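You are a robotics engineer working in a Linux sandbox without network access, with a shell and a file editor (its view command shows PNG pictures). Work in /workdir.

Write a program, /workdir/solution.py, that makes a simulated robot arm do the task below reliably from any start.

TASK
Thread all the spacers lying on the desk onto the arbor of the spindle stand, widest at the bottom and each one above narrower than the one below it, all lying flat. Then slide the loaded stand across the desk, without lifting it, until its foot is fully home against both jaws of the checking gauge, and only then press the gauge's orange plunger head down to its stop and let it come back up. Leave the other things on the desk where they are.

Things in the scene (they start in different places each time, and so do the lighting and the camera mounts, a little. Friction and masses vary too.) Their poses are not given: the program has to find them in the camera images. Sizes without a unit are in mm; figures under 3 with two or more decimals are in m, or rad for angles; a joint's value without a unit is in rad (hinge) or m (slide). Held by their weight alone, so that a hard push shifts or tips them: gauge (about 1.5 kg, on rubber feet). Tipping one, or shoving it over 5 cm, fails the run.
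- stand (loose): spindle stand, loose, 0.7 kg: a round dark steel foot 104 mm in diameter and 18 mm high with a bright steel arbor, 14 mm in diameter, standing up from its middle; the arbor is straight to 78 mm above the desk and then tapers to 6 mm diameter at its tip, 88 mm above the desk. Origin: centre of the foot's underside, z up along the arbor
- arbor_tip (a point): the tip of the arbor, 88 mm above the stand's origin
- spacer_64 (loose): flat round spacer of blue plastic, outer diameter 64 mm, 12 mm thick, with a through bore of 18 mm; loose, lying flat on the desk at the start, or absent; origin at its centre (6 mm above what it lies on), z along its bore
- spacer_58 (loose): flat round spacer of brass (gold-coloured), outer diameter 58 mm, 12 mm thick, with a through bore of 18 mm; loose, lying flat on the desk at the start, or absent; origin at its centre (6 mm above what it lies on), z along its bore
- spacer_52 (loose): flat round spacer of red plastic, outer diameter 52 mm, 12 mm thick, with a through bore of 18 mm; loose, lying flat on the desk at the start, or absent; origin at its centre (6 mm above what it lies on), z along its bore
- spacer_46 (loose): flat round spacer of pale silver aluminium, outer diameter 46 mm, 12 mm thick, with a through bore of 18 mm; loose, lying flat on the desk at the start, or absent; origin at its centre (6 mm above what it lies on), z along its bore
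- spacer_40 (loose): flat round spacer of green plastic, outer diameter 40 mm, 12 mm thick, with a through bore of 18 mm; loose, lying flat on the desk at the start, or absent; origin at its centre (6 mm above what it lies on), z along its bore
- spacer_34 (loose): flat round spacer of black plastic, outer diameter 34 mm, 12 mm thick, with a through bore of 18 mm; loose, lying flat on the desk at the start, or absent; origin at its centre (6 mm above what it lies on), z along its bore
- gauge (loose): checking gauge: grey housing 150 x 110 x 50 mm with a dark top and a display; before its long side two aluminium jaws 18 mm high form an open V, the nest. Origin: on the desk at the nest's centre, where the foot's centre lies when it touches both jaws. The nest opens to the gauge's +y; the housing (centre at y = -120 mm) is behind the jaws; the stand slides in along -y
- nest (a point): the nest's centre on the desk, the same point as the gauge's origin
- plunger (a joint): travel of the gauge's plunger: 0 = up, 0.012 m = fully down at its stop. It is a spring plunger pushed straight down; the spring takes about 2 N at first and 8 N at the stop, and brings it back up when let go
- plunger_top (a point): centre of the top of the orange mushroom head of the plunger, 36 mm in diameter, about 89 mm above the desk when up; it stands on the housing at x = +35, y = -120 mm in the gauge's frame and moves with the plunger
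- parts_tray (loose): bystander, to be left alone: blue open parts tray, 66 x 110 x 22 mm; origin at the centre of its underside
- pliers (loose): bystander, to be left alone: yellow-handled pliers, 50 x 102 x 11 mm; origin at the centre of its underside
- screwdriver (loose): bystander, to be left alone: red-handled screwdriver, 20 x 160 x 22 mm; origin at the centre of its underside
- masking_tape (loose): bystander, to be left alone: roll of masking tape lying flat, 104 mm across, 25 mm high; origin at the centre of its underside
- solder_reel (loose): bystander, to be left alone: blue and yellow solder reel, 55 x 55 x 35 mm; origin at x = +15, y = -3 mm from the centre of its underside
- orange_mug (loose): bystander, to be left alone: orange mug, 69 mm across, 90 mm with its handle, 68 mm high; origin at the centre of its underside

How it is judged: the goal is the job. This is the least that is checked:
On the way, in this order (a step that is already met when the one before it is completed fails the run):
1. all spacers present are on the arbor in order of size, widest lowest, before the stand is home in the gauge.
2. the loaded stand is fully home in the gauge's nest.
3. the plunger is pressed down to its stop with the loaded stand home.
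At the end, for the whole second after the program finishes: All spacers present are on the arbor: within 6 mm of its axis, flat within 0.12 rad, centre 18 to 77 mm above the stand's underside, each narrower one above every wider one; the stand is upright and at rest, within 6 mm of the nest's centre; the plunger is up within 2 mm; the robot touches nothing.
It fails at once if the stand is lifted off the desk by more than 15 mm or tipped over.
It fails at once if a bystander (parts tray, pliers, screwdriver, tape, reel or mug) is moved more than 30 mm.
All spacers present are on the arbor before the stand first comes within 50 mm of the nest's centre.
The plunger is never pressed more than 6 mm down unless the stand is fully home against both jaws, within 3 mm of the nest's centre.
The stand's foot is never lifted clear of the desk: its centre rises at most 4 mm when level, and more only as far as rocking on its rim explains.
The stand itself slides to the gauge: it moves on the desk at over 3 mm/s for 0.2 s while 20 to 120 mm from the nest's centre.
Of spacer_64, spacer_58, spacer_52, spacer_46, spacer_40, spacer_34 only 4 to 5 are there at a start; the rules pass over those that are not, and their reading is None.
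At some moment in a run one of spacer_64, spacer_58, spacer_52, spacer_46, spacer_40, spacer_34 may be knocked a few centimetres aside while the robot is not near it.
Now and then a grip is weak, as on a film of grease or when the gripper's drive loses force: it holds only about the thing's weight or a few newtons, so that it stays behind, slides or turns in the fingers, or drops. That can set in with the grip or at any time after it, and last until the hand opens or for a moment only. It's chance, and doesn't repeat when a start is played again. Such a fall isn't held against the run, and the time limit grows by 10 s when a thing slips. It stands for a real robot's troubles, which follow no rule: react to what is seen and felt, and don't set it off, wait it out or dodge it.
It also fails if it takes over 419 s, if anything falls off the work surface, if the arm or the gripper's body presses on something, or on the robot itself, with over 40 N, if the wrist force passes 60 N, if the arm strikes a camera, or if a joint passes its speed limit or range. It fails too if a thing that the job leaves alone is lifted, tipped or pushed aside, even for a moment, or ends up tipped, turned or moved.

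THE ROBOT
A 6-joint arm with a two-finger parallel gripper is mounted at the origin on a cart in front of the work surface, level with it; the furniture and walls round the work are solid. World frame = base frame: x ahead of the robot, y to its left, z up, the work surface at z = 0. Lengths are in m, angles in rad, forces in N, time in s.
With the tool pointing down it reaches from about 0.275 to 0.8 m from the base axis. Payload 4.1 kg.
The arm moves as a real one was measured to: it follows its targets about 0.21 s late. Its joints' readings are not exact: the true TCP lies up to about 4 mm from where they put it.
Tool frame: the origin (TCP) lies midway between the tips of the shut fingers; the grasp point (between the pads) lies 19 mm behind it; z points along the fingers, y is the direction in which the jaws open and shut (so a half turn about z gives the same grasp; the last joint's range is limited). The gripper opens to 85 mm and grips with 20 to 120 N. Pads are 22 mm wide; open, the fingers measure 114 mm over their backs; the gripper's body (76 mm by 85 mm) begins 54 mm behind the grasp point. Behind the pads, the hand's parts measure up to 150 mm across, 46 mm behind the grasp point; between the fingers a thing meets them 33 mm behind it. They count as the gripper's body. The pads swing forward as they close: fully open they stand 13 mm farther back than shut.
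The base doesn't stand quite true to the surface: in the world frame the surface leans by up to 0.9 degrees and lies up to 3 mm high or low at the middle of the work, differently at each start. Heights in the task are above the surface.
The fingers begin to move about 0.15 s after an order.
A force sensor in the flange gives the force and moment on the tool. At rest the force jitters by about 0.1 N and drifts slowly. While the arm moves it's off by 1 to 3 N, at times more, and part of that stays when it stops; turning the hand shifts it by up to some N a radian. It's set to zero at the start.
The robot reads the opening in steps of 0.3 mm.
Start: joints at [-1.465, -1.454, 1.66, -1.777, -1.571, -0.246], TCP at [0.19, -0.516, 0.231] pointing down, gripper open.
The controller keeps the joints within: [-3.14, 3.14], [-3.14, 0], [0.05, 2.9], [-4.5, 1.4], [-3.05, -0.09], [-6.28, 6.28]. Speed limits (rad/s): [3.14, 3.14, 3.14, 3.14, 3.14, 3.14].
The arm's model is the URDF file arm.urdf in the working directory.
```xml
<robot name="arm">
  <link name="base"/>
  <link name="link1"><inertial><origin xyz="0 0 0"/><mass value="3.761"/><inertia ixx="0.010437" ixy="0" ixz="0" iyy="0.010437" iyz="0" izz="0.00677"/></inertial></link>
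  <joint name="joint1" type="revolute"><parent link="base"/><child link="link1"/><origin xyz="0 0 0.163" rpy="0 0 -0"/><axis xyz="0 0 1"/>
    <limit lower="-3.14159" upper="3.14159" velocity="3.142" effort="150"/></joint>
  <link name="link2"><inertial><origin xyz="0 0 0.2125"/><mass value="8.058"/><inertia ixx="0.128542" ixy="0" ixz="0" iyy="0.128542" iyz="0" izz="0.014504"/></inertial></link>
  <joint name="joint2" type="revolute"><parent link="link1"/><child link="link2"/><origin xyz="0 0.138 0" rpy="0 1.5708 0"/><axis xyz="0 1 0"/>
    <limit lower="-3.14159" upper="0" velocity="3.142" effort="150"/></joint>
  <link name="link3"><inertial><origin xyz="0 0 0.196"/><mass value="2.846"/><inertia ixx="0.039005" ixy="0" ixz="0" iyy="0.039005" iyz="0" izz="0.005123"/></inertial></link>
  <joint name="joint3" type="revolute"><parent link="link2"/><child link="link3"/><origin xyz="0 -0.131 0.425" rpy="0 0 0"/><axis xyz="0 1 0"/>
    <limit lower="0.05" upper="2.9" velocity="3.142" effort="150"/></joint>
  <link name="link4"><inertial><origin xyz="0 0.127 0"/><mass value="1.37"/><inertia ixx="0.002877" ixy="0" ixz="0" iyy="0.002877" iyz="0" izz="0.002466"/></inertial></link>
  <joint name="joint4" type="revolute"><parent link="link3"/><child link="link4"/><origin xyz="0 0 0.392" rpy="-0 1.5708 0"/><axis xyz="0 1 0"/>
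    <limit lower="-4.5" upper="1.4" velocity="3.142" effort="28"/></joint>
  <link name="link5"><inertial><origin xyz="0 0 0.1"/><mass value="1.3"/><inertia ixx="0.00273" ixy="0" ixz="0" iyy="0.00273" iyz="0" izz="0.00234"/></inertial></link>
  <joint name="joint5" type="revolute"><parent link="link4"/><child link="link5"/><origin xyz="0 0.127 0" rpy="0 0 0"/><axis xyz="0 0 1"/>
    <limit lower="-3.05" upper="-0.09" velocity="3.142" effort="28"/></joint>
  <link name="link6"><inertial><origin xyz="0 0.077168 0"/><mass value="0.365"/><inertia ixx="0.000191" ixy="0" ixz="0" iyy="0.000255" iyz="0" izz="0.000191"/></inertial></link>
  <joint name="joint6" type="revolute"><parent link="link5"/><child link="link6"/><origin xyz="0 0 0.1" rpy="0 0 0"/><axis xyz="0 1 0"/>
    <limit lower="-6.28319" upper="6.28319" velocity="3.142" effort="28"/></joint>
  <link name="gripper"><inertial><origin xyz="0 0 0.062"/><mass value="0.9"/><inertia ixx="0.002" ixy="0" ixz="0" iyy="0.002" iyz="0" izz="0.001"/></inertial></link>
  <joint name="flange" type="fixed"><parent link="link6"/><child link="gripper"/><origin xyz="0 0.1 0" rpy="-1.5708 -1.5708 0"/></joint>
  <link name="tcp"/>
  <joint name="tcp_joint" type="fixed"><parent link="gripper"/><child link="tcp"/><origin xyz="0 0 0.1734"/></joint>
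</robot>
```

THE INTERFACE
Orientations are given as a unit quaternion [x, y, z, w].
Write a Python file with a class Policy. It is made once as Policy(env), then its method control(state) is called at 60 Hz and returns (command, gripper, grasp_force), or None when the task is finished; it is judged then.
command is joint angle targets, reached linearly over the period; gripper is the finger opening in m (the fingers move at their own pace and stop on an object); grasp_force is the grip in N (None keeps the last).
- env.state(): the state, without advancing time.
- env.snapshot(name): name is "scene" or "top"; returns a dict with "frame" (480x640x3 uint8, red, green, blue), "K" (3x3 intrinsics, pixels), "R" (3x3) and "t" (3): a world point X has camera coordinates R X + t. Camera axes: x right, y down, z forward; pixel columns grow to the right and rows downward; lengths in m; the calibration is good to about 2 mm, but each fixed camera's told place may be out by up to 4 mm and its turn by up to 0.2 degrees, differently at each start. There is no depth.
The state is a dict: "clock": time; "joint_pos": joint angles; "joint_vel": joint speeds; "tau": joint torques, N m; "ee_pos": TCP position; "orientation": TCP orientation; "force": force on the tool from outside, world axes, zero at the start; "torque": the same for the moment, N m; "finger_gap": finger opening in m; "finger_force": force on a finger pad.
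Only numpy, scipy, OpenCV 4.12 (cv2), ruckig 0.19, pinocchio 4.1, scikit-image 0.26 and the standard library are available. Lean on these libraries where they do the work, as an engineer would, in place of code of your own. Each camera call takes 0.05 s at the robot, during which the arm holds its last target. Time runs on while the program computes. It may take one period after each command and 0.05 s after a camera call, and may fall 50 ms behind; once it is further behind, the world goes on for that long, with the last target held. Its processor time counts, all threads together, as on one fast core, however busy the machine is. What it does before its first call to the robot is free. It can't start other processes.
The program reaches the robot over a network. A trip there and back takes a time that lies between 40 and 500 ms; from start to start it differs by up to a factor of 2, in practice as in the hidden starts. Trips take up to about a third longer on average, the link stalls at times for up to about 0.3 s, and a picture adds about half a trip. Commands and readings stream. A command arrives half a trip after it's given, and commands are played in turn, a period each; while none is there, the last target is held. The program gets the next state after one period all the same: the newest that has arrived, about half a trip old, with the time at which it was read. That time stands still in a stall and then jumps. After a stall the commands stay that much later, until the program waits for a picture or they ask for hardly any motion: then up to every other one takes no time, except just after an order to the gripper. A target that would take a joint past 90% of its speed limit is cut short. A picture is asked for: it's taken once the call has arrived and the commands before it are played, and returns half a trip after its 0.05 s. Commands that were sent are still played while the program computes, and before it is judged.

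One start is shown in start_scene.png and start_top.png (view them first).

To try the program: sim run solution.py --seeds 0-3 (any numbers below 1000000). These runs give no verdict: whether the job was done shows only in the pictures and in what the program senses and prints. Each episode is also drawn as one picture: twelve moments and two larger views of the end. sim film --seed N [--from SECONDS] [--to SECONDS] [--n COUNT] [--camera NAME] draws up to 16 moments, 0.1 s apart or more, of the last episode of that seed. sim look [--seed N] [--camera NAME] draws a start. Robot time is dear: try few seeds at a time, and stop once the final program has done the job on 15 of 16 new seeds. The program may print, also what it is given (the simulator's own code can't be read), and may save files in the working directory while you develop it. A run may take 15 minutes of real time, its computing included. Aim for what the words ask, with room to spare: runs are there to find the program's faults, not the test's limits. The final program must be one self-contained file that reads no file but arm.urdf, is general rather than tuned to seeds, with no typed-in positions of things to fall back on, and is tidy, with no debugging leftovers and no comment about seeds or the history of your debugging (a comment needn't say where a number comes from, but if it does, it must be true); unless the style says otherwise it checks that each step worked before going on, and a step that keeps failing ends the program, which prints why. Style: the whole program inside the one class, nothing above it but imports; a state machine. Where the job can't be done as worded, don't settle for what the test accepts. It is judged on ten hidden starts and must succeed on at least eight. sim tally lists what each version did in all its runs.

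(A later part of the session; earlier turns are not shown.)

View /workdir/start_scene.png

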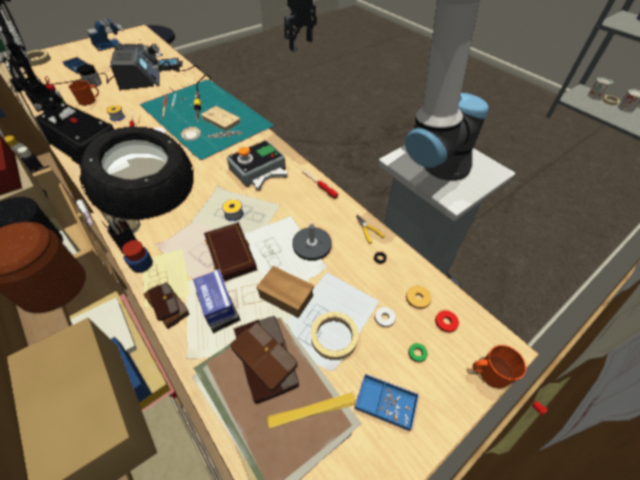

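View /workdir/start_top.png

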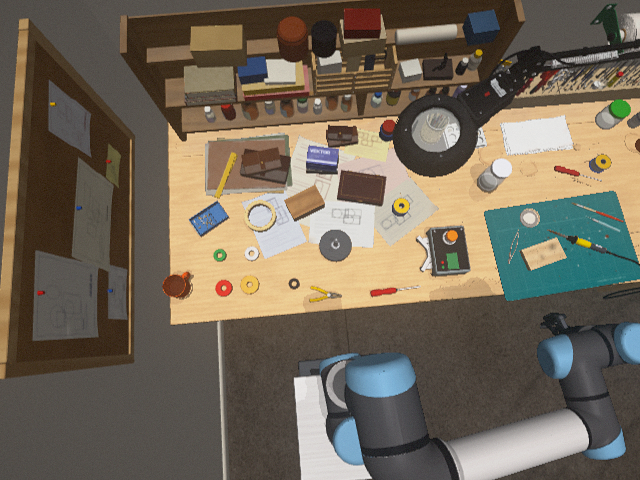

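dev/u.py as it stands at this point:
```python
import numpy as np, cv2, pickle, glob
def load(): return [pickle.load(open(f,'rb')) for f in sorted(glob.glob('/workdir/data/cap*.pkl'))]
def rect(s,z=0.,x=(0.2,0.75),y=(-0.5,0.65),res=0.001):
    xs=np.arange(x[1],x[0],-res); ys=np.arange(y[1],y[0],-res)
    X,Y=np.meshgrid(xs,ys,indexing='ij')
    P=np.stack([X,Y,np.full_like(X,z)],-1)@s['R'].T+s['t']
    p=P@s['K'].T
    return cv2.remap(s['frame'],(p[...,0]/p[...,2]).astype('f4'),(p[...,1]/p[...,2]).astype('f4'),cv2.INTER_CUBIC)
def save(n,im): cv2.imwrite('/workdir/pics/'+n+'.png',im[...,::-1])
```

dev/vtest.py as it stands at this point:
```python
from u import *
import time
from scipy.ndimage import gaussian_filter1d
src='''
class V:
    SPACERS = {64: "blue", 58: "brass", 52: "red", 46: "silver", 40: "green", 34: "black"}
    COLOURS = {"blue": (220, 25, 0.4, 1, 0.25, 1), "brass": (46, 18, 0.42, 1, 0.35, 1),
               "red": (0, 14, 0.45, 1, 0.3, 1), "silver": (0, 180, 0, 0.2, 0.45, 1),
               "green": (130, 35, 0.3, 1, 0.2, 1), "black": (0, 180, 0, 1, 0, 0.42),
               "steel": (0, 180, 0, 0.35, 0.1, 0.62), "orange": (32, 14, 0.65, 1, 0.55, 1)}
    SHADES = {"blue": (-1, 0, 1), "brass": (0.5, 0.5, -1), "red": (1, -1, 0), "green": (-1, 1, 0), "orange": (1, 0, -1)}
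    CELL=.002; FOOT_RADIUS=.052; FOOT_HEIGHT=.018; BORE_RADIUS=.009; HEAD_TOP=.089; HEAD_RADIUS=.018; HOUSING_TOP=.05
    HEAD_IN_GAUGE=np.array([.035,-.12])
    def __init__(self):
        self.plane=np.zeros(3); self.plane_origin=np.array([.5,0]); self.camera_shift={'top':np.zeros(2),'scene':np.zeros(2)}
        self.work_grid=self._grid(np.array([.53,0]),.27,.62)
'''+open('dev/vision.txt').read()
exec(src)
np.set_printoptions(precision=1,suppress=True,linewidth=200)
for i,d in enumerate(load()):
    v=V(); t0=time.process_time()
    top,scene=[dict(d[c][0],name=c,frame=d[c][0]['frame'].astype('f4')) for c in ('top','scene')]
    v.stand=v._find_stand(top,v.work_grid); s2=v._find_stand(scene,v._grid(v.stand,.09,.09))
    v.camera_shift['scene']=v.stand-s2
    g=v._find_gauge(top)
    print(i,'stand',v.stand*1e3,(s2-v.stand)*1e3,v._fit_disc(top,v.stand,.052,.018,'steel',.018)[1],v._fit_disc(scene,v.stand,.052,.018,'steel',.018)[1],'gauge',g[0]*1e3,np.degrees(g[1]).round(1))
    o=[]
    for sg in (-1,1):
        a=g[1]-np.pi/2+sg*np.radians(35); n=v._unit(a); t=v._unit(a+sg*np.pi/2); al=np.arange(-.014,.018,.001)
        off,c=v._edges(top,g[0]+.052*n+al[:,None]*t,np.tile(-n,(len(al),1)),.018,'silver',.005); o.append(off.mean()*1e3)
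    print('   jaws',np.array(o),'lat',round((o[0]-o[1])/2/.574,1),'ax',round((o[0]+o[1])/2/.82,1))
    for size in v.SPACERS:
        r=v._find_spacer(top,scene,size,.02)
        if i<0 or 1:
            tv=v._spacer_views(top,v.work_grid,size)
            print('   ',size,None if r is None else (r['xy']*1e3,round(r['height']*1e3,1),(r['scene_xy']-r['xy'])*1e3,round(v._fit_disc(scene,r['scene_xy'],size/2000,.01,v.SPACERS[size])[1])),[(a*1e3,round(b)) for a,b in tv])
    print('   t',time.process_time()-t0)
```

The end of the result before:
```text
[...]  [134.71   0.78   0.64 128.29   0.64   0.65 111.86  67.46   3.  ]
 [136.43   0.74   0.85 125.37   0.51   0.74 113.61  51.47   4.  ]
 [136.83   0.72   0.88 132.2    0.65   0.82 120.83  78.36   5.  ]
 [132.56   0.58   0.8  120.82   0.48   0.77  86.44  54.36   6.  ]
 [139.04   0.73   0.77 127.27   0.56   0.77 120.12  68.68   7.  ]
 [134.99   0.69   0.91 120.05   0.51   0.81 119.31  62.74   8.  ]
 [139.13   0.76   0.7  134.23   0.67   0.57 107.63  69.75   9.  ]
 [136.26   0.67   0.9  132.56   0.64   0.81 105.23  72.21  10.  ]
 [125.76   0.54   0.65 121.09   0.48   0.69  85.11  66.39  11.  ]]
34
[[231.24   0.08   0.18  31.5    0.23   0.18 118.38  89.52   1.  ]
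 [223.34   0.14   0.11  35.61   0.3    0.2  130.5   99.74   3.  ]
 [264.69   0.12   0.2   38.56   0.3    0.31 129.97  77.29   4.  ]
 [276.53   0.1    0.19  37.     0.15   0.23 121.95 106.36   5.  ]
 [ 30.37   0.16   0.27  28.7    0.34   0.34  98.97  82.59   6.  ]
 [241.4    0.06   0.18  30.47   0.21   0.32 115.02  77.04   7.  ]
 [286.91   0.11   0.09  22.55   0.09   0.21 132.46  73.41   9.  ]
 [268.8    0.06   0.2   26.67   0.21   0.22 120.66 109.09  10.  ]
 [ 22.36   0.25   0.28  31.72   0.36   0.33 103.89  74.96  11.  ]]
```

```bash
cd /workdir; python3 - <<'E' | sed 's/array//g; s/np.float64//g; s/np.float32//g'
import sys; sys.path.insert(0,'dev')
exec(open('dev/vtest.py').read().split('for i,d in')[0])
np.set_printoptions(precision=1,suppress=True,linewidth=200)
for i,d in enumerate(load()):
    v=V()
    top,scene=[dict(d[c][0],name=c,frame=d[c][0]['frame'].astype('f4')) for c in ('top','scene')]
    st=v._find_stand(top,v.work_grid)
    c=v._candidates(scene,v._grid(st,.09,.09),.038,.052,.018,'steel',8)
    print(i,(c-st)*1e3,[( (a-st)*1e3,b) for a,b in [v._fit_disc(scene,x,.052,.018,'steel',.018) for x in c]])
    if i==1:
        x=v._fit_disc(scene,c[0],.052,.018,'steel',.018)[0]; n=v._unit(np.linspace(0,6.28,24))
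        print(*[a*k for a,k in zip(v._edges(scene,x+.052*n,n,.009,'steel',.015),(1e3,1))])
E
```

```text
0 [[-4.  6.]] [(([-10.2,  -1.6]), (55.84112))]
1 [[ 4. 14.]
 [14. 88.]
 [10. 76.]] [(([-1.3,  6.8]), (0.0)), (([11.3, 90.5]), (0.0)), (([13. , 72.3]), (0.0))]
[ 1.   2.5  3.5  4.   3.   2.5  2.   0.5 -1.  -1.  -0.5  0.5  1.5  3.   3.  15.   3.   2.5  1.5  0.5 -0.5 -0.5  0.   1. ] [80.8 78.7 72.1 73.8 71.8 70.6 74.3 76.4 75.4 70.4 68.7 61.4 57.1 53.5 53.  21.7 55.1 58.4 64.3 70.1 75.1 78.2 80.9 81. ]
2 [[10. 12.]] [(([3.3, 4. ]), (0.0))]
3 [[14.  6.]
 [76. 16.]
 [76.  0.]] [(([ 7.7, -2.5]), (61.331566)), (([76.4, 11.2]), (0.0)), (([71.9,  7.4]), (0.0))]
4 [[8. 2.]] [(([ 1.1, -6.4]), (52.094265))]
5 [[12.  6.]] [(([ 5.9, -1. ]), (64.37029))]
6 [[6. 6.]] [(([ 0.1, -1.3]), (58.034424))]
7 [[2. 8.]] [(([-3.8,  1.5]), (62.537308))]
8 [[10. 10.]] [(([4.9, 1.2]), (56.55382))]
9 [[10.  8.]] [(([ 3.3, -0.1]), (48.108032))]
10 [[ 0. 10.]
 [ 8. 88.]] [(([-5.5,  2.3]), (0.0)), (([ 3. , 83.1]), (0.0))]
11 [[4. 8.]] [(([-1.8,  0.4]), (54.72755))]
```

```bash
cd /workdir; cat > dev/head.txt <<'E'
from collections import Counter, deque

import cv2
import numpy as np
import pinocchio as pin
from ruckig import InputParameter, Ruckig, Trajectory
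from scipy.ndimage import distance_transform_edt, gaussian_filter1d
from scipy.spatial.transform import Rotation


class Policy:
    """Threads the spacers onto the stand, slides the stand into the gauge and presses the plunger.

    A state machine. Each state is a generator that yields once per control period and returns
    the name of the next state:

        SURVEY -> CALIBRATE -> INSPECT -> PICK -> THREAD or SET_DOWN -> INSPECT ...
        INSPECT -> SLIDE -> SEAT -> PRESS -> DONE

    The cameras and the arm disagree by more than the bore's clearance, so the desk's height is
    found by touch and the cameras are tied to the arm by centring the arbor between the fingers.
    A pose is (x, y, z, yaw, tilt): yaw is the heading of the jaws' axis, tilt a turn about it.
    """

    PERIOD = 1 / 60
    TIME_LIMIT = 412.0

    # Spacers by outer diameter in mm; all other lengths are in m.
    SPACERS = {64: "blue", 58: "brass", 52: "red", 46: "silver", 40: "green", 34: "black"}
    THICKNESS = 0.012
    BORE_RADIUS = 0.009
    FOOT_RADIUS = 0.052
    FOOT_HEIGHT = 0.018
    ARBOR_WIDTH = 0.014
    ARBOR_SHOULDER = 0.078
    ARBOR_TIP = 0.088
    HOUSING_TOP = 0.050
    HEAD_TOP = 0.089
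    HEAD_RADIUS = 0.018
    HEAD_IN_GAUGE = np.array([0.035, -0.120])
    PLUNGER_TRAVEL = 0.012

    OPEN = 0.085
    PAD_HALF_WIDTH = 0.011
    GRIP_FORCE = 20.0
    GRIP_HEIGHT = 0.003         # fingertips above a held spacer's underside
    LOWEST_OVER_ARBOR = 0.041   # TCP height that keeps the palm off the arbor's tip
    TRAVEL_HEIGHT = 0.14
    PUSH_GAP = 0.050
    PUSH_TILT = 0.2             # leans the hand's body away from the stack
    PUSH_HEIGHT = 0.0075
    STIFF_LEAD = 0.0011         # the arm gives about 30 N per mm that its target leads it

    CELL = 0.002
    # Hue and its tolerance in degrees, then the ranges of saturation and value.
    COLOURS = {
        "blue": (220, 25, 0.4, 1, 0.25, 1),
        "brass": (46, 18, 0.45, 1, 0.35, 1),
        "red": (0, 14, 0.45, 1, 0.3, 1),
        "silver": (0, 180, 0, 0.2, 0.45, 1),
        "green": (130, 35, 0.3, 1, 0.2, 1),
        "black": (0, 180, 0, 1, 0, 0.45),
        "steel": (0, 180, 0, 0.35, 0.1, 0.62),
        "orange": (32, 16, 0.6, 1, 0.55, 1),
        "wood": (45, 25, 0, 0.56, 0.38, 1),
    }
    SHADES = {"blue": (-1, 0, 1), "brass": (0.5, 0.5, -1), "red": (1, -1, 0),
              "green": (-1, 1, 0), "orange": (1, 0, -1)}

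    def __init__(self, env):
        self.env = env
        self.model = pin.buildModelFromUrdf("arm.urdf")
        self.data = self.model.createData()
        self.tcp = self.model.getFrameId("tcp")

        self.state = env.state()
        self.forces = deque(maxlen=12)
        self.joints = np.array(self.state["joint_pos"])
        jaw_axis = Rotation.from_quat(self.state["orientation"]).as_matrix()[:, 1]
        self.pose = np.r_[self.state["ee_pos"], np.arctan2(jaw_axis[1], jaw_axis[0]), 0.0]
        self.park_pose = self.pose.copy()
        self.gap = self.OPEN

        # The desk as height and two slopes, with their covariance.
        self.plane_origin = np.array([0.53, 0.0])
        self.plane = np.zeros(3)
        self.plane_cov = np.diag([0.003, 0.008, 0.008]) ** 2
        self.camera_shift = {"top": np.zeros(2), "scene": np.zeros(2)}
        self.work_grid = self._grid(self.plane_origin, 0.27, 0.62)

        self.top = self.scene = None
        self.stand = self.nest = self.gauge_yaw = None
        self.loose = {}         # size -> latest sighting of each spacer still to be threaded
        self.threaded = []
        self.target = None      # size of the spacer being worked on
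        self.handled = False    # whether the fingers have closed on it
        self.slide_force = 0.0
        self.attempts = Counter()
        self.machine = self._run()

    def control(self, state):
        self.state = state
        self.forces.append(state["force"])
        try:
            if state["clock"] > self.TIME_LIMIT:
                raise RuntimeError("out of time")
            next(self.machine)
        except StopIteration:
            return None
        except RuntimeError as reason:
            print(f"Stopped, job not done: {reason}")
            return None
        return self.joints, self.gap, self.GRIP_FORCE

    # ------------------------------------------------------------------ states

    def _run(self):
        states = {"SURVEY": self._survey, "CALIBRATE": self._calibrate, "INSPECT": self._inspect,
                  "PICK": self._pick, "THREAD": self._thread, "SET_DOWN": self._set_down,
                  "SLIDE": self._slide, "SEAT": self._seat, "PRESS": self._press}
        name = "SURVEY"
        while name != "DONE":
            name = yield from states[name]()
        print(f"Done at {self.state['clock']:.0f} s: threaded {self.threaded}, stand home, plunger pressed.")

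    def _retry(self, problem, limit=3):
        """Note a step that did not work; end the program when it keeps failing."""
        self.attempts[problem] += 1
        if self.attempts[problem] > limit:
            raise RuntimeError(f"{problem} ({limit + 1} times)")
        print(f"{self.state['clock']:.0f} s: {problem}; trying again.")

    def _survey(self):
        """Make sure that everything the job needs is in sight before moving."""
        yield from self._look()
        seen = self._find_stand(self.scene, self._grid(self.stand, 0.09, 0.09))
        if seen is None:
            self._retry("the scene camera does not show the stand")
            return "SURVEY"
        self.camera_shift["scene"] += self.stand - seen
        self._sight_spacers()
        if len(self.loose) < 4:
            self._retry("fewer than four spacers are in sight")
            return "SURVEY"
        return "CALIBRATE"

    def _calibrate(self):
        """Touch the desk, centre the arbor between the fingers and tie the cameras to that place."""
        stand = self.stand
        towards_gauge = self._direction(self.nest - stand)
        yaw = self._heading(towards_gauge)
        free_spot = stand + 0.11 * towards_gauge
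        self.gap = 0.0
        yield from self._move_over(free_spot, self.TRAVEL_HEIGHT, yaw + np.pi / 2)
        if not (yield from self._touch_desk(free_spot)):
            raise RuntimeError("the desk is not at the expected height")
        yield from self._rise(self.ARBOR_TIP + 0.02)

        self.gap = self.OPEN
        yield from self._move_over(stand, self.ARBOR_TIP + 0.02)
        pinches = 0
        while pinches < 2:
            yield from self._move_over(stand, self.LOWEST_OVER_ARBOR + 0.002, self.pose[3] + np.pi / 2)
            yield from self._settle()
            if (yield from self._grasp(self.ARBOR_WIDTH)):
                pinches += 1
            else:
                pinches = 0
                self._retry("the fingers did not close on the arbor")
            yield from self._open(0.06)

        yield from self._look()
        for shot in (self.top, self.scene):
            seen = self._find_stand(shot, self._grid(stand, 0.09, 0.09))
            if seen is None or np.linalg.norm(stand - seen) > 0.02:
                self._retry("the stand is not where the fingers left it", limit=1)
                return "CALIBRATE"
            self.camera_shift[shot["name"]] += stand - seen
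        return "INSPECT"

    def _inspect(self):
        """See what became of the last spacer and choose the next one."""
        yield from self._look()
        if self.handled and self._on_arbor(self.target):
            del self.loose[self.target]
            self.threaded.append(self.target)
            self.handled = False
        in_sight = self._sight_spacers()
        if not self.loose:
            return "SLIDE"
        self.target = max(self.loose)
        if self.threaded and self.target > self.threaded[-1]:
            raise RuntimeError(f"spacer {self.target} turned up after a narrower one was threaded")
        if self.target not in in_sight:
            self._retry(f"spacer {self.target} is neither on the desk nor on the arbor")
            return "INSPECT"
        return "PICK"

    def _pick(self):
        """Grip the target spacer across its diameter and lift it."""
        size = self.target
        width, xy, height = size / 1000, self.loose[size]["xy"], self.loose[size]["height"]
        propped = self._is_propped(size)
        yaw, gap, tight = self._plan_grasp(size)
        self.gap = gap

        # With the jaws across its line of sight, the scene camera sees past the hand.
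        across_view = self._heading(self._eye(self.scene)[:2] - xy) + np.pi / 2
        yield from self._move_over(xy, self.TRAVEL_HEIGHT, across_view)
        yield from self._move_over(xy, 0.085)
        yield from self._settle()
        if not propped and self._spacers_moved():
            self._retry(f"a spacer moved while the hand was on its way to spacer {size}")
            return "INSPECT"
        yield from self._move_over(xy, 0.085, yaw)

        grip_level = max(self.GRIP_HEIGHT, height - 0.008 if propped else 0) - self._pad_setback(width)
        if propped or tight:
            yield from self._move_over(xy, max(height, self.FOOT_HEIGHT) + 0.008 - self._pad_setback(gap))
            blocked = yield from self._feel_down(self._desk(xy) + grip_level, self.STIFF_LEAD, 3.0)
            if blocked:
                swing = self._pad_setback(gap) - self._pad_setback(width)
                grip_level = self.pose[2] - self._desk(xy) + swing + 0.002
        elif self._desk_doubt(xy) > 0.0009 and not (yield from self._touch_desk(xy)):
            self._retry(f"the fingers met something beside spacer {size}")
            return "INSPECT"
        yield from self._move_over(xy, grip_level)
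        yield from self._settle()

        self.handled = True
        if (yield from self._grasp(width)):
            yield from self._move_over(xy, grip_level + 0.03, speed=0.1)
            yield from self._settle()
            if self._holding(width):
                return "SET_DOWN" if propped else "THREAD"
        yield from self._open(gap)
        self._retry(f"spacer {size} did not come up with the fingers", limit=4)
        return "INSPECT"

    def _thread(self):
        """Carry the spacer low to the stand, lower it down the arbor and let it go."""
        size = self.target
        width = size / 1000
        hang = self._pad_setback(width) - self.GRIP_HEIGHT      # spacer's underside above the TCP
        above_tip = self.ARBOR_TIP + 0.013 - hang
        outward = self.pose[:2] - self.stand
        beside = self.stand + self._direction(outward) * min(np.linalg.norm(outward), 0.075 + width / 2)
        for xy, height in ((beside, self.pose[2] - self._desk(self.pose[:2])),
                           (beside, above_tip), (self.stand, above_tip)):
            if self._holding(width):
                yield from self._move_over(xy, height, speed=0.25)
        yield from self._settle()
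        if not self._holding(width):
            self._retry(f"spacer {size} slipped out on the way", limit=4)
            return "INSPECT"

        stack_top = self.FOOT_HEIGHT + self.THICKNESS * len(self.threaded)
        release = max(self.LOWEST_OVER_ARBOR, stack_top + 0.003 - hang)
        blocked = yield from self._feel_down(self._desk(self.stand) + release, 0.007, 10.0)
        underside = self.pose[2] - self._desk(self.stand) + hang
        if blocked and underside > self.ARBOR_SHOULDER + 0.001 and self._holding(width):
            self._retry(f"spacer {size} caught on the arbor's tip")
            yield from self._rise(above_tip + width / 2)
            return "SET_DOWN"
        yield from self._open(width + 0.012)
        return "INSPECT"

    def _set_down(self):
        """Lay the held spacer flat on a free patch of desk, to be gripped afresh."""
        width = self.target / 1000
        spot = self._free_spot(self.pose[:2], self.target)
        level = self.GRIP_HEIGHT - self._pad_setback(width)
        yield from self._move_over(spot, self.pose[2] - self._desk(self.pose[:2]), speed=0.15)
        yield from self._move_over(spot, level + width / 2)
        yield from self._feel_down(self._desk(spot) + level + 3 * self._desk_doubt(spot), 0.006, 8.0)
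        yield from self._open(width + 0.016)
        return "INSPECT"

    def _slide(self):
        """Push the loaded stand to just short of the nest, and tie the top camera to it there."""
        goal = self.nest + 0.025 * self._unit(self.gauge_yaw + np.pi / 2)
        direction = self._direction(goal - self.stand)
        yield from self._get_behind_stand(direction)
        tare = self._force()
        resistance = []
        for _ in self._move(self._push_pose(goal, direction), speed=0.05):
            resistance.append((tare - self._force(3))[:2] @ direction)
            if resistance[-1] > 20:
                yield from self._back_off(direction)
                raise RuntimeError("the stand is blocked on its way to the gauge")
            yield
        self.slide_force = np.median(resistance[len(resistance) // 2:])
        yield from self._settle()
        yield from self._back_off(direction)

        yield from self._look()
        if np.linalg.norm(goal - self.stand) > 0.010:
            self._retry("the stand did not follow the fingers")
            return "SEAT" if np.linalg.norm(self.nest - self.stand) < 0.05 else "SLIDE"
        correction = goal - self.stand
        self.camera_shift["top"] += correction
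        self.stand, self.nest = goal, self.nest + correction
        return "SEAT"

    def _seat(self):
        """Push the foot home, giving way sideways for as long as only one jaw pushes back."""
        inward = self._unit(self.gauge_yaw - np.pi / 2)
        sideways = self._unit(self.gauge_yaw)
        far = np.linalg.norm(self.nest - self.stand) > 0.015
        direction = self._direction(self.nest - self.stand) if far else inward
        yield from self._get_behind_stand(direction)
        tare = self._force()
        yield from self._move(self._push_pose(self.nest - 0.004 * direction, direction), speed=0.015)
        met_jaws, last_side = False, 0
        for _ in range(8):
            met_jaws = yield from self._feel(np.r_[inward, 0], 0.010, self.STIFF_LEAD,
                                             self.slide_force + 4, tare)
            side_force = (self._force(3) - tare)[:2] @ sideways
            if not met_jaws or abs(side_force) < 1.8 or side_force * last_side < 0:
                break
            last_side = np.sign(side_force)
            step = 0.0007 * last_side * sideways - 0.0003 * inward
            yield from self._move(self.pose + np.r_[step, 0, 0, 0])
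            yield from self._wait(0.8)
        yield from self._back_off(direction)

        yield from self._look()
        if not met_jaws or np.linalg.norm(self.nest - self.stand) > 0.0022:
            self._retry("the stand is not fully home")
            return "SEAT"
        return "PRESS"

    def _press(self):
        """Press the plunger to its stop, let it up again and check the result."""
        head = self.nest + self._turn(self.gauge_yaw) @ self.HEAD_IN_GAUGE
        around_head = self._grid(head, 0.06, 0.06)
        before = self._find_head(self.scene, around_head)
        self.gap = 0.0
        yield from self._move_over(head, self.TRAVEL_HEIGHT, self.gauge_yaw)
        yield from self._move_over(head, self.HEAD_TOP + 0.009)
        yield from self._settle()
        tare, down = self._force(), np.array([0, 0, -1.0])
        at_stop = False
        if (yield from self._feel(down, 0.02, 0.003, 3.0, tare)):
            sprung = self.pose[2]
            yield from self._feel(down, 0.005, 0.003, 6.5, tare)
            at_stop = yield from self._feel(down, self.PLUNGER_TRAVEL, 0.0007, 13.0, tare)
            at_stop = at_stop and sprung - self.pose[2] > self.PLUNGER_TRAVEL / 2
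            yield from self._wait(0.5)
        yield from self._move_over(head, self.HEAD_TOP + 0.009, speed=0.03)

        yield from self._look()
        after = self._find_head(self.scene, around_head)
        if before and (not after or np.linalg.norm(after[0] - before[0]) > 0.004):
            raise RuntimeError("the plunger did not come back up")
        if np.linalg.norm(self.nest - self.stand) > 0.003:
            self._retry("the stand is not fully home")
            return "SEAT"
        if not at_stop:
            self._retry("the plunger's stop was not felt")
            return "PRESS"
        return "DONE"

    # ------------------------------------------------------------------ pushing

    def _push_pose(self, foot, direction):
        """Pose at which both fingertips touch the rim of a foot centred at `foot`."""
        yaw = self._nearest_yaw(self._heading(direction) + np.pi / 2)
        tilt = self.PUSH_TILT * np.sign(self._unit(yaw + np.pi / 2) @ direction)
        reach = self.PAD_HALF_WIDTH + np.sqrt(self.FOOT_RADIUS ** 2 - (self.PUSH_GAP / 2) ** 2)
        xy = foot - reach * direction
        return np.r_[xy, self._desk(xy) + self.PUSH_HEIGHT - self._pad_setback(self.PUSH_GAP), yaw, tilt]

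    def _get_behind_stand(self, direction):
        self.gap = self.PUSH_GAP
        pose = self._push_pose(self.stand - 0.012 * direction, direction)
        yield from self._move(pose + [0, 0, self.TRAVEL_HEIGHT, 0, 0])
        yield from self._move(pose, speed=0.2)
        yield from self._settle()

    def _back_off(self, direction):
        yield from self._move(self.pose - np.r_[0.012 * direction, 0, 0, 0], speed=0.05)
        yield from self._rise(self.TRAVEL_HEIGHT)

    # ------------------------------------------------------------------ motion and touch

    def _command(self, pose):
        """Make `pose` the target, solving for the joints from their last values."""
        rotation = Rotation.from_euler("ZXY", [pose[3] - np.pi / 2, np.pi, pose[4]]).as_matrix()
        for _ in range(2):
            jacobian = pin.computeFrameJacobian(self.model, self.data, self.joints, self.tcp,
                                                pin.LOCAL_WORLD_ALIGNED)
            frame = pin.updateFramePlacement(self.model, self.data, self.tcp)
            error = np.r_[pose[:3] - frame.translation, pin.log3(rotation @ frame.rotation.T)]
            self.joints = self.joints + np.linalg.solve(jacobian, error)
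        self.pose = np.array(pose)

    def _move(self, goal, speed=0.5):
        """Go to a pose in a straight line, from rest to rest."""
        start, change = self.pose, goal - self.pose
        length = max(np.linalg.norm(change[:3]), 0.25 * np.abs(change[3:]).max())
        if length < 1e-5:
            return
        limits, path = InputParameter(1), Trajectory(1)
        limits.current_position, limits.target_position = [0.0], [length]
        limits.max_velocity, limits.max_acceleration, limits.max_jerk = [speed], [1.0], [6.0]
        Ruckig(1).calculate(limits, path)
        for time in np.arange(0, path.duration, self.PERIOD) + self.PERIOD:
            self._command(start + change * path.at_time(min(time, path.duration))[0][0] / length)
            yield

    def _move_over(self, xy, height, yaw=None, speed=0.5):
        """Go, pointing down, to `height` above the desk at xy."""
        yaw = self.pose[3] if yaw is None else self._nearest_yaw(yaw)
        yield from self._move(np.r_[xy, self._desk(xy) + height, yaw, 0], speed)

    def _rise(self, height):
        climb = self._desk(self.pose[:2]) + height - self.pose[2]
        yield from self._move(self.pose + [0, 0, max(climb, 0), 0, 0], speed=0.25)

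    def _nearest_yaw(self, yaw):
        return self.pose[3] + (yaw - self.pose[3] + np.pi / 2) % np.pi - np.pi / 2

    def _wait(self, seconds):
        for _ in range(round(seconds / self.PERIOD)):
            yield

    def _settle(self):
        """Wait until the readings show the arm at its target."""
        deadline = self.state["clock"] + 2.0
        while np.abs(self.state["joint_pos"] - self.joints).max() > 0.0005 and self.state["clock"] < deadline:
            yield
        yield from self._wait(0.15)

    def _force(self, samples=8):
        return np.median(list(self.forces)[-samples:], axis=0)

    def _feel(self, direction, distance, lead, limit, tare):
        """Advance until the resistance passes `limit` (True) or `distance` is covered (False).

        The target never leads the reported position by more than `lead`, which bounds the
        overshoot whatever the network's delay. On contact it returns to the reported position.
        """
        start, covered, deadline = self.pose, 0.0, np.inf
        while self.state["clock"] < deadline:
            reached = (self.state["ee_pos"] - start[:3]) @ direction
            if (tare - self._force(3)) @ direction > limit:
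                self._command(start + np.r_[reached * direction, 0, 0])
                return True
            if reached > distance - 0.0004:
                break
            advanced = min(distance, covered + 2 * lead * self.PERIOD, reached + lead)
            if advanced > covered + 1e-6:
                covered, deadline = advanced, self.state["clock"] + 3.0
                self._command(start + np.r_[covered * direction, 0, 0])
            elif deadline == np.inf:
                deadline = self.state["clock"] + 3.0
            yield
        return False

    def _feel_down(self, z, lead, limit):
        yield from self._settle()
        return (yield from self._feel(np.array([0, 0, -1.0]), self.pose[2] - z, lead, limit, self._force()))

    def _desk_doubt(self, xy):
        row = np.r_[1, xy - self.plane_origin]
        return np.sqrt(row @ self.plane_cov @ row)

    def _touch_desk(self, xy):
        """Find the desk under xy with the fingertips and update the plane; False if it isn't met."""
        margin, setback = 3 * self._desk_doubt(xy) + 0.001, self._pad_setback(self.gap)
        yield from self._move_over(xy, margin - setback, speed=0.2)
        if not (yield from self._feel_down(self._desk(xy) - margin - setback, self.STIFF_LEAD, 3.0)):
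            return False
        row = np.r_[1, xy - self.plane_origin]
        gain = self.plane_cov @ row / (row @ self.plane_cov @ row + 0.0004 ** 2)
        self.plane = self.plane + gain * (self.pose[2] + setback - self._desk(xy))
        self.plane_cov = self.plane_cov - np.outer(gain, row @ self.plane_cov)
        self._command(self.pose + [0, 0, 0.002, 0, 0])
        return True

    # ------------------------------------------------------------------ gripper

    @staticmethod
    def _pad_setback(gap):
        """How far the fingertips stand behind the TCP; they swing on a 57.5 mm link."""
        return 0.0572 - np.sqrt(0.0575 ** 2 - (gap / 2 - 0.0055) ** 2)

    def _holding(self, width):
        return abs(self.state["finger_gap"] - width) < 0.003 and self.state["finger_force"] > 0.2

    def _grasp(self, width):
        """Close on a thing of this width, but not so far that empty fingers swing into the desk."""
        self.gap = width - 0.007
        deadline = self.state["clock"] + 2.5
        while self.state["clock"] < deadline:
            if self._holding(width) and self.state["finger_force"] > self.GRIP_FORCE / 2:
                break
            yield
        yield from self._wait(0.25)
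        return self._holding(width)

    def _open(self, gap):
        self.gap = min(gap, self.OPEN)
        deadline = self.state["clock"] + 2.5
        while self.state["finger_gap"] < self.gap - 0.002 and self.state["clock"] < deadline:
            yield

    # ------------------------------------------------------------------ the scene

    def _snapshot(self, name):
        shot = self.env.snapshot(name)
        return dict(shot, name=name, frame=np.float32(shot["frame"]))

    def _look(self):
        """Park the arm out of the cameras' way, take both pictures and find the stand and the gauge."""
        if np.linalg.norm(self.pose - self.park_pose) > 1e-4:
            yield from self._rise(self.TRAVEL_HEIGHT)
            yield from self._move(self.park_pose)
        while True:
            self.scene, self.top = self._snapshot("scene"), self._snapshot("top")
            stand, gauge = self._find_stand(self.top, self.work_grid), self._find_gauge(self.top)
            yield
            if stand is not None and gauge is not None:
                self.stand, (self.nest, self.gauge_yaw) = stand, gauge
                return
            self._retry("the stand or the gauge is not in sight", limit=5)

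    def _sight_spacers(self):
        """Update the loose spacers from the latest pictures; returns the sizes that were seen."""
        seen = {}
        for size in self.SPACERS:
            if size not in self.threaded:
                highest = 0.045 if self.handled and size == self.target else 0.020
                sighting = self._find_spacer(self.top, self.scene, size, highest)
                if sighting:
                    seen[size] = sighting
        self.loose.update(seen)
        return set(seen)

    def _on_arbor(self, size):
        """Whether this spacer is the top of the stack, lying at the height where it belongs."""
        height = self.FOOT_HEIGHT + self.THICKNESS * (len(self.threaded) + 1)
        share = self._face_share(self.top, self.stand, 0.012, size / 2000 - 0.003, height, self.SPACERS[size])
        return share > 0.6 and self._find_spacer(self.top, self.scene, size, 0.020) is None

    def _spacers_moved(self):
        """From above the target: whether it has gone, or it or a neighbour has shifted."""
        shot = self._snapshot("scene")
        for size, sighting in self.loose.items():
            was = sighting["scene_xy"]
            views = self._spacer_views(shot, self._grid(was, 0.1, 0.1), size)
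            if any(np.linalg.norm(xy - was) < 0.004 for xy, _ in views):
                continue
            near = any(np.linalg.norm(xy - self.pose[:2]) < 0.11 for xy, _ in views)
            if size == self.target or near:
                return True
        return False

    def _round_things(self, but):
        """Centre and radius of the stand's foot and of each loose spacer except one."""
        spacers = [(sighting["xy"], size / 2000) for size, sighting in self.loose.items() if size != but]
        return [(self.stand, self.FOOT_RADIUS)] + spacers

    def _is_propped(self, size):
        """Whether a spacer lies on, or leans against, the foot or another spacer."""
        xy = self.loose[size]["xy"]
        overlaps = any(np.linalg.norm(xy - centre) < size / 2000 + radius - 0.003
                       for centre, radius in self._round_things(size))
        return overlaps or self.loose[size]["height"] > 0.020

    def _not_desk(self, shot, points, height):
        rgb = self._sample(shot, points, height)
        return ~(self._has_colour(rgb, "wood") | self._has_colour(rgb, "silver"))

    def _clutter(self, points, size):
        """Masks of the points with something solid on them, and with something that may be a shadow."""
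        rgb = self._sample(self.top, points, 0.006)
        value = rgb.max(-1)
        dim = value < 0.75 * np.percentile(value, 75)
        solid = cv2.morphologyEx(np.uint8(self._not_desk(self.top, points, 0.006)), cv2.MORPH_OPEN,
                                 np.ones((2, 2), np.uint8)) > 0
        own = np.linalg.norm(points - self.loose[size]["xy"], axis=-1) < size / 2000 + 0.006
        solid &= ~own
        for centre, radius in self._round_things(size):
            solid |= np.linalg.norm(points - centre, axis=-1) < radius
        return solid, dim & ~own

    def _plan_grasp(self, size):
        """The yaw and opening that best clear the neighbours, and whether they are still tight."""
        xy = self.loose[size]["xy"]
        points = self._grid(xy, 0.1, 0.1)
        solid, dim = self._clutter(points, size)
        tall = self._not_desk(self.top, points, 0.065) & self._not_desk(self.scene, points, 0.065)
        tall &= np.linalg.norm(points - xy, axis=-1) > 0.045
        tall |= np.linalg.norm(points - self.stand, axis=-1) < (0.026 if self.threaded else 0.012)
        near_solid, near_tall = (np.clip(1 - distance_transform_edt(~mask) * self.CELL / 0.012, 0, 1) ** 2
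                                 if mask.any() else np.zeros(mask.shape) for mask in (solid, tall))
        # The top camera's errors run mostly along its line of sight, and the jaws centre along their axis.
        preferred = self._heading(xy - self.stand)
        plans = []
        for spare, penalty in ((0.020, 0.0), (0.012, 0.02)):
            gap = size / 1000 + spare
            for yaw in np.radians(np.arange(0, 180, 5)):
                along, across = np.moveaxis(np.abs((points - xy) @ self._turn(yaw)), -1, 0)
                fingers = (across < 0.013) & (along > gap / 2) & (along < gap / 2 + 0.015)
                knuckles = (across < 0.018) & (along < gap / 2 + 0.033)
                cost = (near_solid[fingers].max() + 3 * near_solid[fingers].mean() + near_tall[knuckles].max()
                        + 0.5 * dim[fingers].mean() + 0.03 * np.sin(yaw - preferred) ** 2 + penalty)
                tight = max(near_solid[fingers].max(), near_tall[knuckles].max()) > 0.5
                plans.append((cost, yaw, gap, tight))
        return min(plans)[1:]

    def _free_spot(self, near, size):
        """A place near `near` with room for a spacer and the fingers round it."""
        points = self._grid(near, 0.2, 0.2)
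        solid, dim = self._clutter(points, size)
        room = distance_transform_edt(np.pad(~(solid | dim), 1))[1:-1, 1:-1] * self.CELL
        score = np.minimum(room, size / 2000 + 0.035) - 0.1 * np.linalg.norm(points - near, axis=-1)
        score[np.abs(np.linalg.norm(points, axis=-1) - 0.52) > 0.2] = -np.inf
        return points[np.unravel_index(score.argmax(), score.shape)]

E
python3 - <<'E'
v=open('/workdir/dev/vision.txt').read()
v=v.replace('self._fit_disc(shot, place, self.FOOT_RADIUS, self.FOOT_HEIGHT, "steel", self.FOOT_HEIGHT)','self._fit_disc(shot, place, self.FOOT_RADIUS, 0.015, "steel", wall=0.012)')
v=v.replace('''    @staticmethod
    def _turn(''','''    @staticmethod
    def _direction(vector):
        return vector / np.linalg.norm(vector)

    @staticmethod
    def _heading(vector):
        return np.arctan2(vector[1], vector[0])

    @staticmethod
    def _turn(''')
open('/workdir/solution.py','w').write(open('/workdir/dev/head.txt').read()+v)
E
cat > dev/vtest.py <<'E'
from u import *
import time,sys
sys.path.insert(0,'/workdir')
from solution import Policy
np.set_printoptions(precision=1,suppress=True,linewidth=200)
class Env:
    def __init__(s,d): s.d=d
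    def state(s): return s.d['state']
    def snapshot(s,n): return s.d[n][0]
ims=[]
for i,d in enumerate(load()):
    v=Policy(Env(d)); t0=time.process_time()
    list(v._survey()); t1=time.process_time()-t0
    g=v.nest,v.gauge_yaw; top=v.top; scene=v.scene
    o=[]
    for sg in (-1,1):
        a=g[1]-np.pi/2+sg*np.radians(35); n=v._unit(a); t=v._unit(a+sg*np.pi/2); al=np.arange(-.014,.018,.001)
        off,c=v._edges(top,g[0]+.052*n+al[:,None]*t,np.tile(-n,(len(al),1)),.018,'silver',.005); o.append(off.mean()*1e3)
    print(i,'t %.2f'%t1,v.camera_shift['scene']*1e3,'jaws lat',round((o[0]-o[1])/2/.574,1),'ax',round((o[0]+o[1])/2/.82,1), 'head',[ (h-v.nest-v._turn(v.gauge_yaw)@v.HEAD_IN_GAUGE)*1e3 for h in v._find_head(scene,v.work_grid)])
    print('   ',[(k,round(r['height']*1e3,1),np.round(np.linalg.norm(r['scene_xy']-r['xy'])*1e3,1)) for k,r in v.loose.items()])
    print('    false at .045:',[(k,r['xy'],r['height']) for k in v.SPACERS if k not in v.loose for r in [v._find_spacer(top,scene,k,.045)] if r])
    im=rect(d['top'][0],.006,x=(.3,.72),y=(-.1,.55),res=.001).copy()
    px=lambda p:(int((.55-p[1])*1000),int((.72-p[0])*1000))
    for k,r in v.loose.items():
        yaw,gap,tight=v._plan_grasp(k)
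        P=v._grid(r['xy'],.08,.08); so,di=v._clutter(P,k)
        for p in P[so][::2]: cv2.circle(im,px(p),0,(255,0,255))
        for p in P[di&~so][::2]: cv2.circle(im,px(p),0,(0,255,255))
        for sg in (-1,1):
            q=[r['xy']+v._turn(yaw)@[sg*(gap/2+a),b] for a,b in ((0,-.011),(.015,-.011),(.015,.011),(0,.011))]
            cv2.polylines(im,[np.array([px(p) for p in q])],True,(255,0,0) if tight else (0,0,0),1)
    cv2.circle(im,px(v._free_spot(v.stand,k)),4,(0,0,0),-1)
    ims.append(im)
save('b',np.vstack([np.hstack(ims[i:i+3]) for i in range(0,12,3)]))
# tilt sign / IK check
v._command(v.pose); print(np.abs(v.joints-d['state']['joint_pos']).max())
import pinocchio as pin
p=v._push_pose(np.array([.5,0]),np.array([0,-1.]))
for _ in v._move(p): pass
pin.framesForwardKinematics(v.model,v.data,v.joints); print(v.data.oMf[v.tcp],p)
E
python3 dev/vtest.py | sed 's/array//g; s/np.float64//g'
```

View /workdir/pics/b.png

```text
0 t 0.31 [10.1  1.4] jaws lat 0.0 ax -0.7 head [([4.2, 4.5])]
    [(64, (10.1), (1.5)), (58, (11.6), (1.7)), (52, (10.4), (1.0)), (46, (11.1), (1.1)), (40, (10.0), (1.3))]
    false at .045: []
1 t 0.26 [ 1.2 -6.6] jaws lat 0.3 ax -0.4 head [([ 6.9, 11.1])]
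    [(64, (14.8), (4.8)), (58, (11.6), (1.7)), (52, (10.2), (1.9)), (46, (14.4), (4.6)), (34, (10.8), (2.5))]
    false at .045: []
2 t 0.25 [-3.5 -4.1] jaws lat 0.0 ax -1.3 head [([0.8, 1.7])]
    [(64, (9.2), (0.7)), (52, (8.4), (1.8)), (46, (10.0), (0.6)), (40, (6.9), (2.9))]
    false at .045: []
3 t 0.26 [-7.4  2.3] jaws lat -1.2 ax -0.2 head [([2.2, 5.6])]
    [(64, (8.8), (1.6)), (58, (11.0), (1.0)), (52, (10.7), (1.8)), (40, (9.3), (1.3)), (34, (6.0), (3.5))]
    false at .045: []
4 t 0.25 [-1.1  6.5] jaws lat -1.3 ax -0.9 head [([ 3. , -3.1])]
    [(64, (7.3), (4.1)), (52, (10.6), (4.6)), (46, (11.1), (4.5)), (40, (7.6), (3.1)), (34, (7.4), (4.1))]
    false at .045: []
5 t 0.26 [-5.8  1.2] jaws lat 0.2 ax -0.4 head [([5.6, 5.5])]
    [(64, (12.7), (2.9)), (58, (13.7), (3.4)), (40, (14.6), (4.4)), (34, (10.8), (2.3))]
    false at .045: []
6 t 0.27 [-0.2  1.1] jaws lat -1.4 ax -1.0 head [([0.2, 0.9])]
    [(64, (3.0), (5.5)), (58, (10.8), (1.3)), (52, (8.9), (1.3)), (46, (12.4), (2.3)), (40, (10.1), (0.8)), (34, (7.5), (2.5))]
    false at .045: []
7 t 0.26 [ 3.7 -1.5] jaws lat 0.2 ax -0.7 head [([3.4, 6.9])]
    [(64, (11.6), (1.6)), (58, (13.9), (3.6)), (46, (16.4), (3.1)), (40, (10.5), (0.9)), (34, (7.3), (2.3))]
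    false at .045: []
0 s: fewer than four spacers are in sight; trying again.
8 t 0.29 [-5.  -1.4] jaws lat -1.0 ax -0.9 head [([0.3, 1.7])]
    [(58, (10.3), (0.3)), (52, (8.7), (1.1)), (40, (8.7), (1.1))]
    false at .045: []
9 t 0.27 [-3.2 -0. ] jaws lat -0.3 ax -1.0 head []
    [(64, (5.4), (3.9)), (52, (5.6), (3.7)), (40, (5.4), (3.7)), (34, (4.9), (4.5))]
    false at .045: []
10 t 0.26 [ 5.4 -2.5] jaws lat -1.4 ax -1.0 head [([0.4, 1.3])]
    [(64, (9.0), (0.9)), (58, (11.5), (1.4)), (40, (8.7), (1.2)), (34, (5.2), (4.1))]
    false at .045: []
11 t 0.26 [ 2.  -0.2] jaws lat -0.5 ax -0.2 head [([3.1, 2.5])]
    [(58, (9.1), (0.9)), (52, (9.3), (0.9)), (40, (9.2), (1.2)), (34, (7.3), (2.7))]
    false at .045: []
3.141590195361133
  R =
-6.96866e-16            1  5.94754e-17
    0.980067   6.4114e-17     0.198669
    0.198669  1.62723e-16    -0.980067
  p =        0.5  0.0565961 0.00439251
 [ 0.5  0.1  0.  -3.1  0.2]
```

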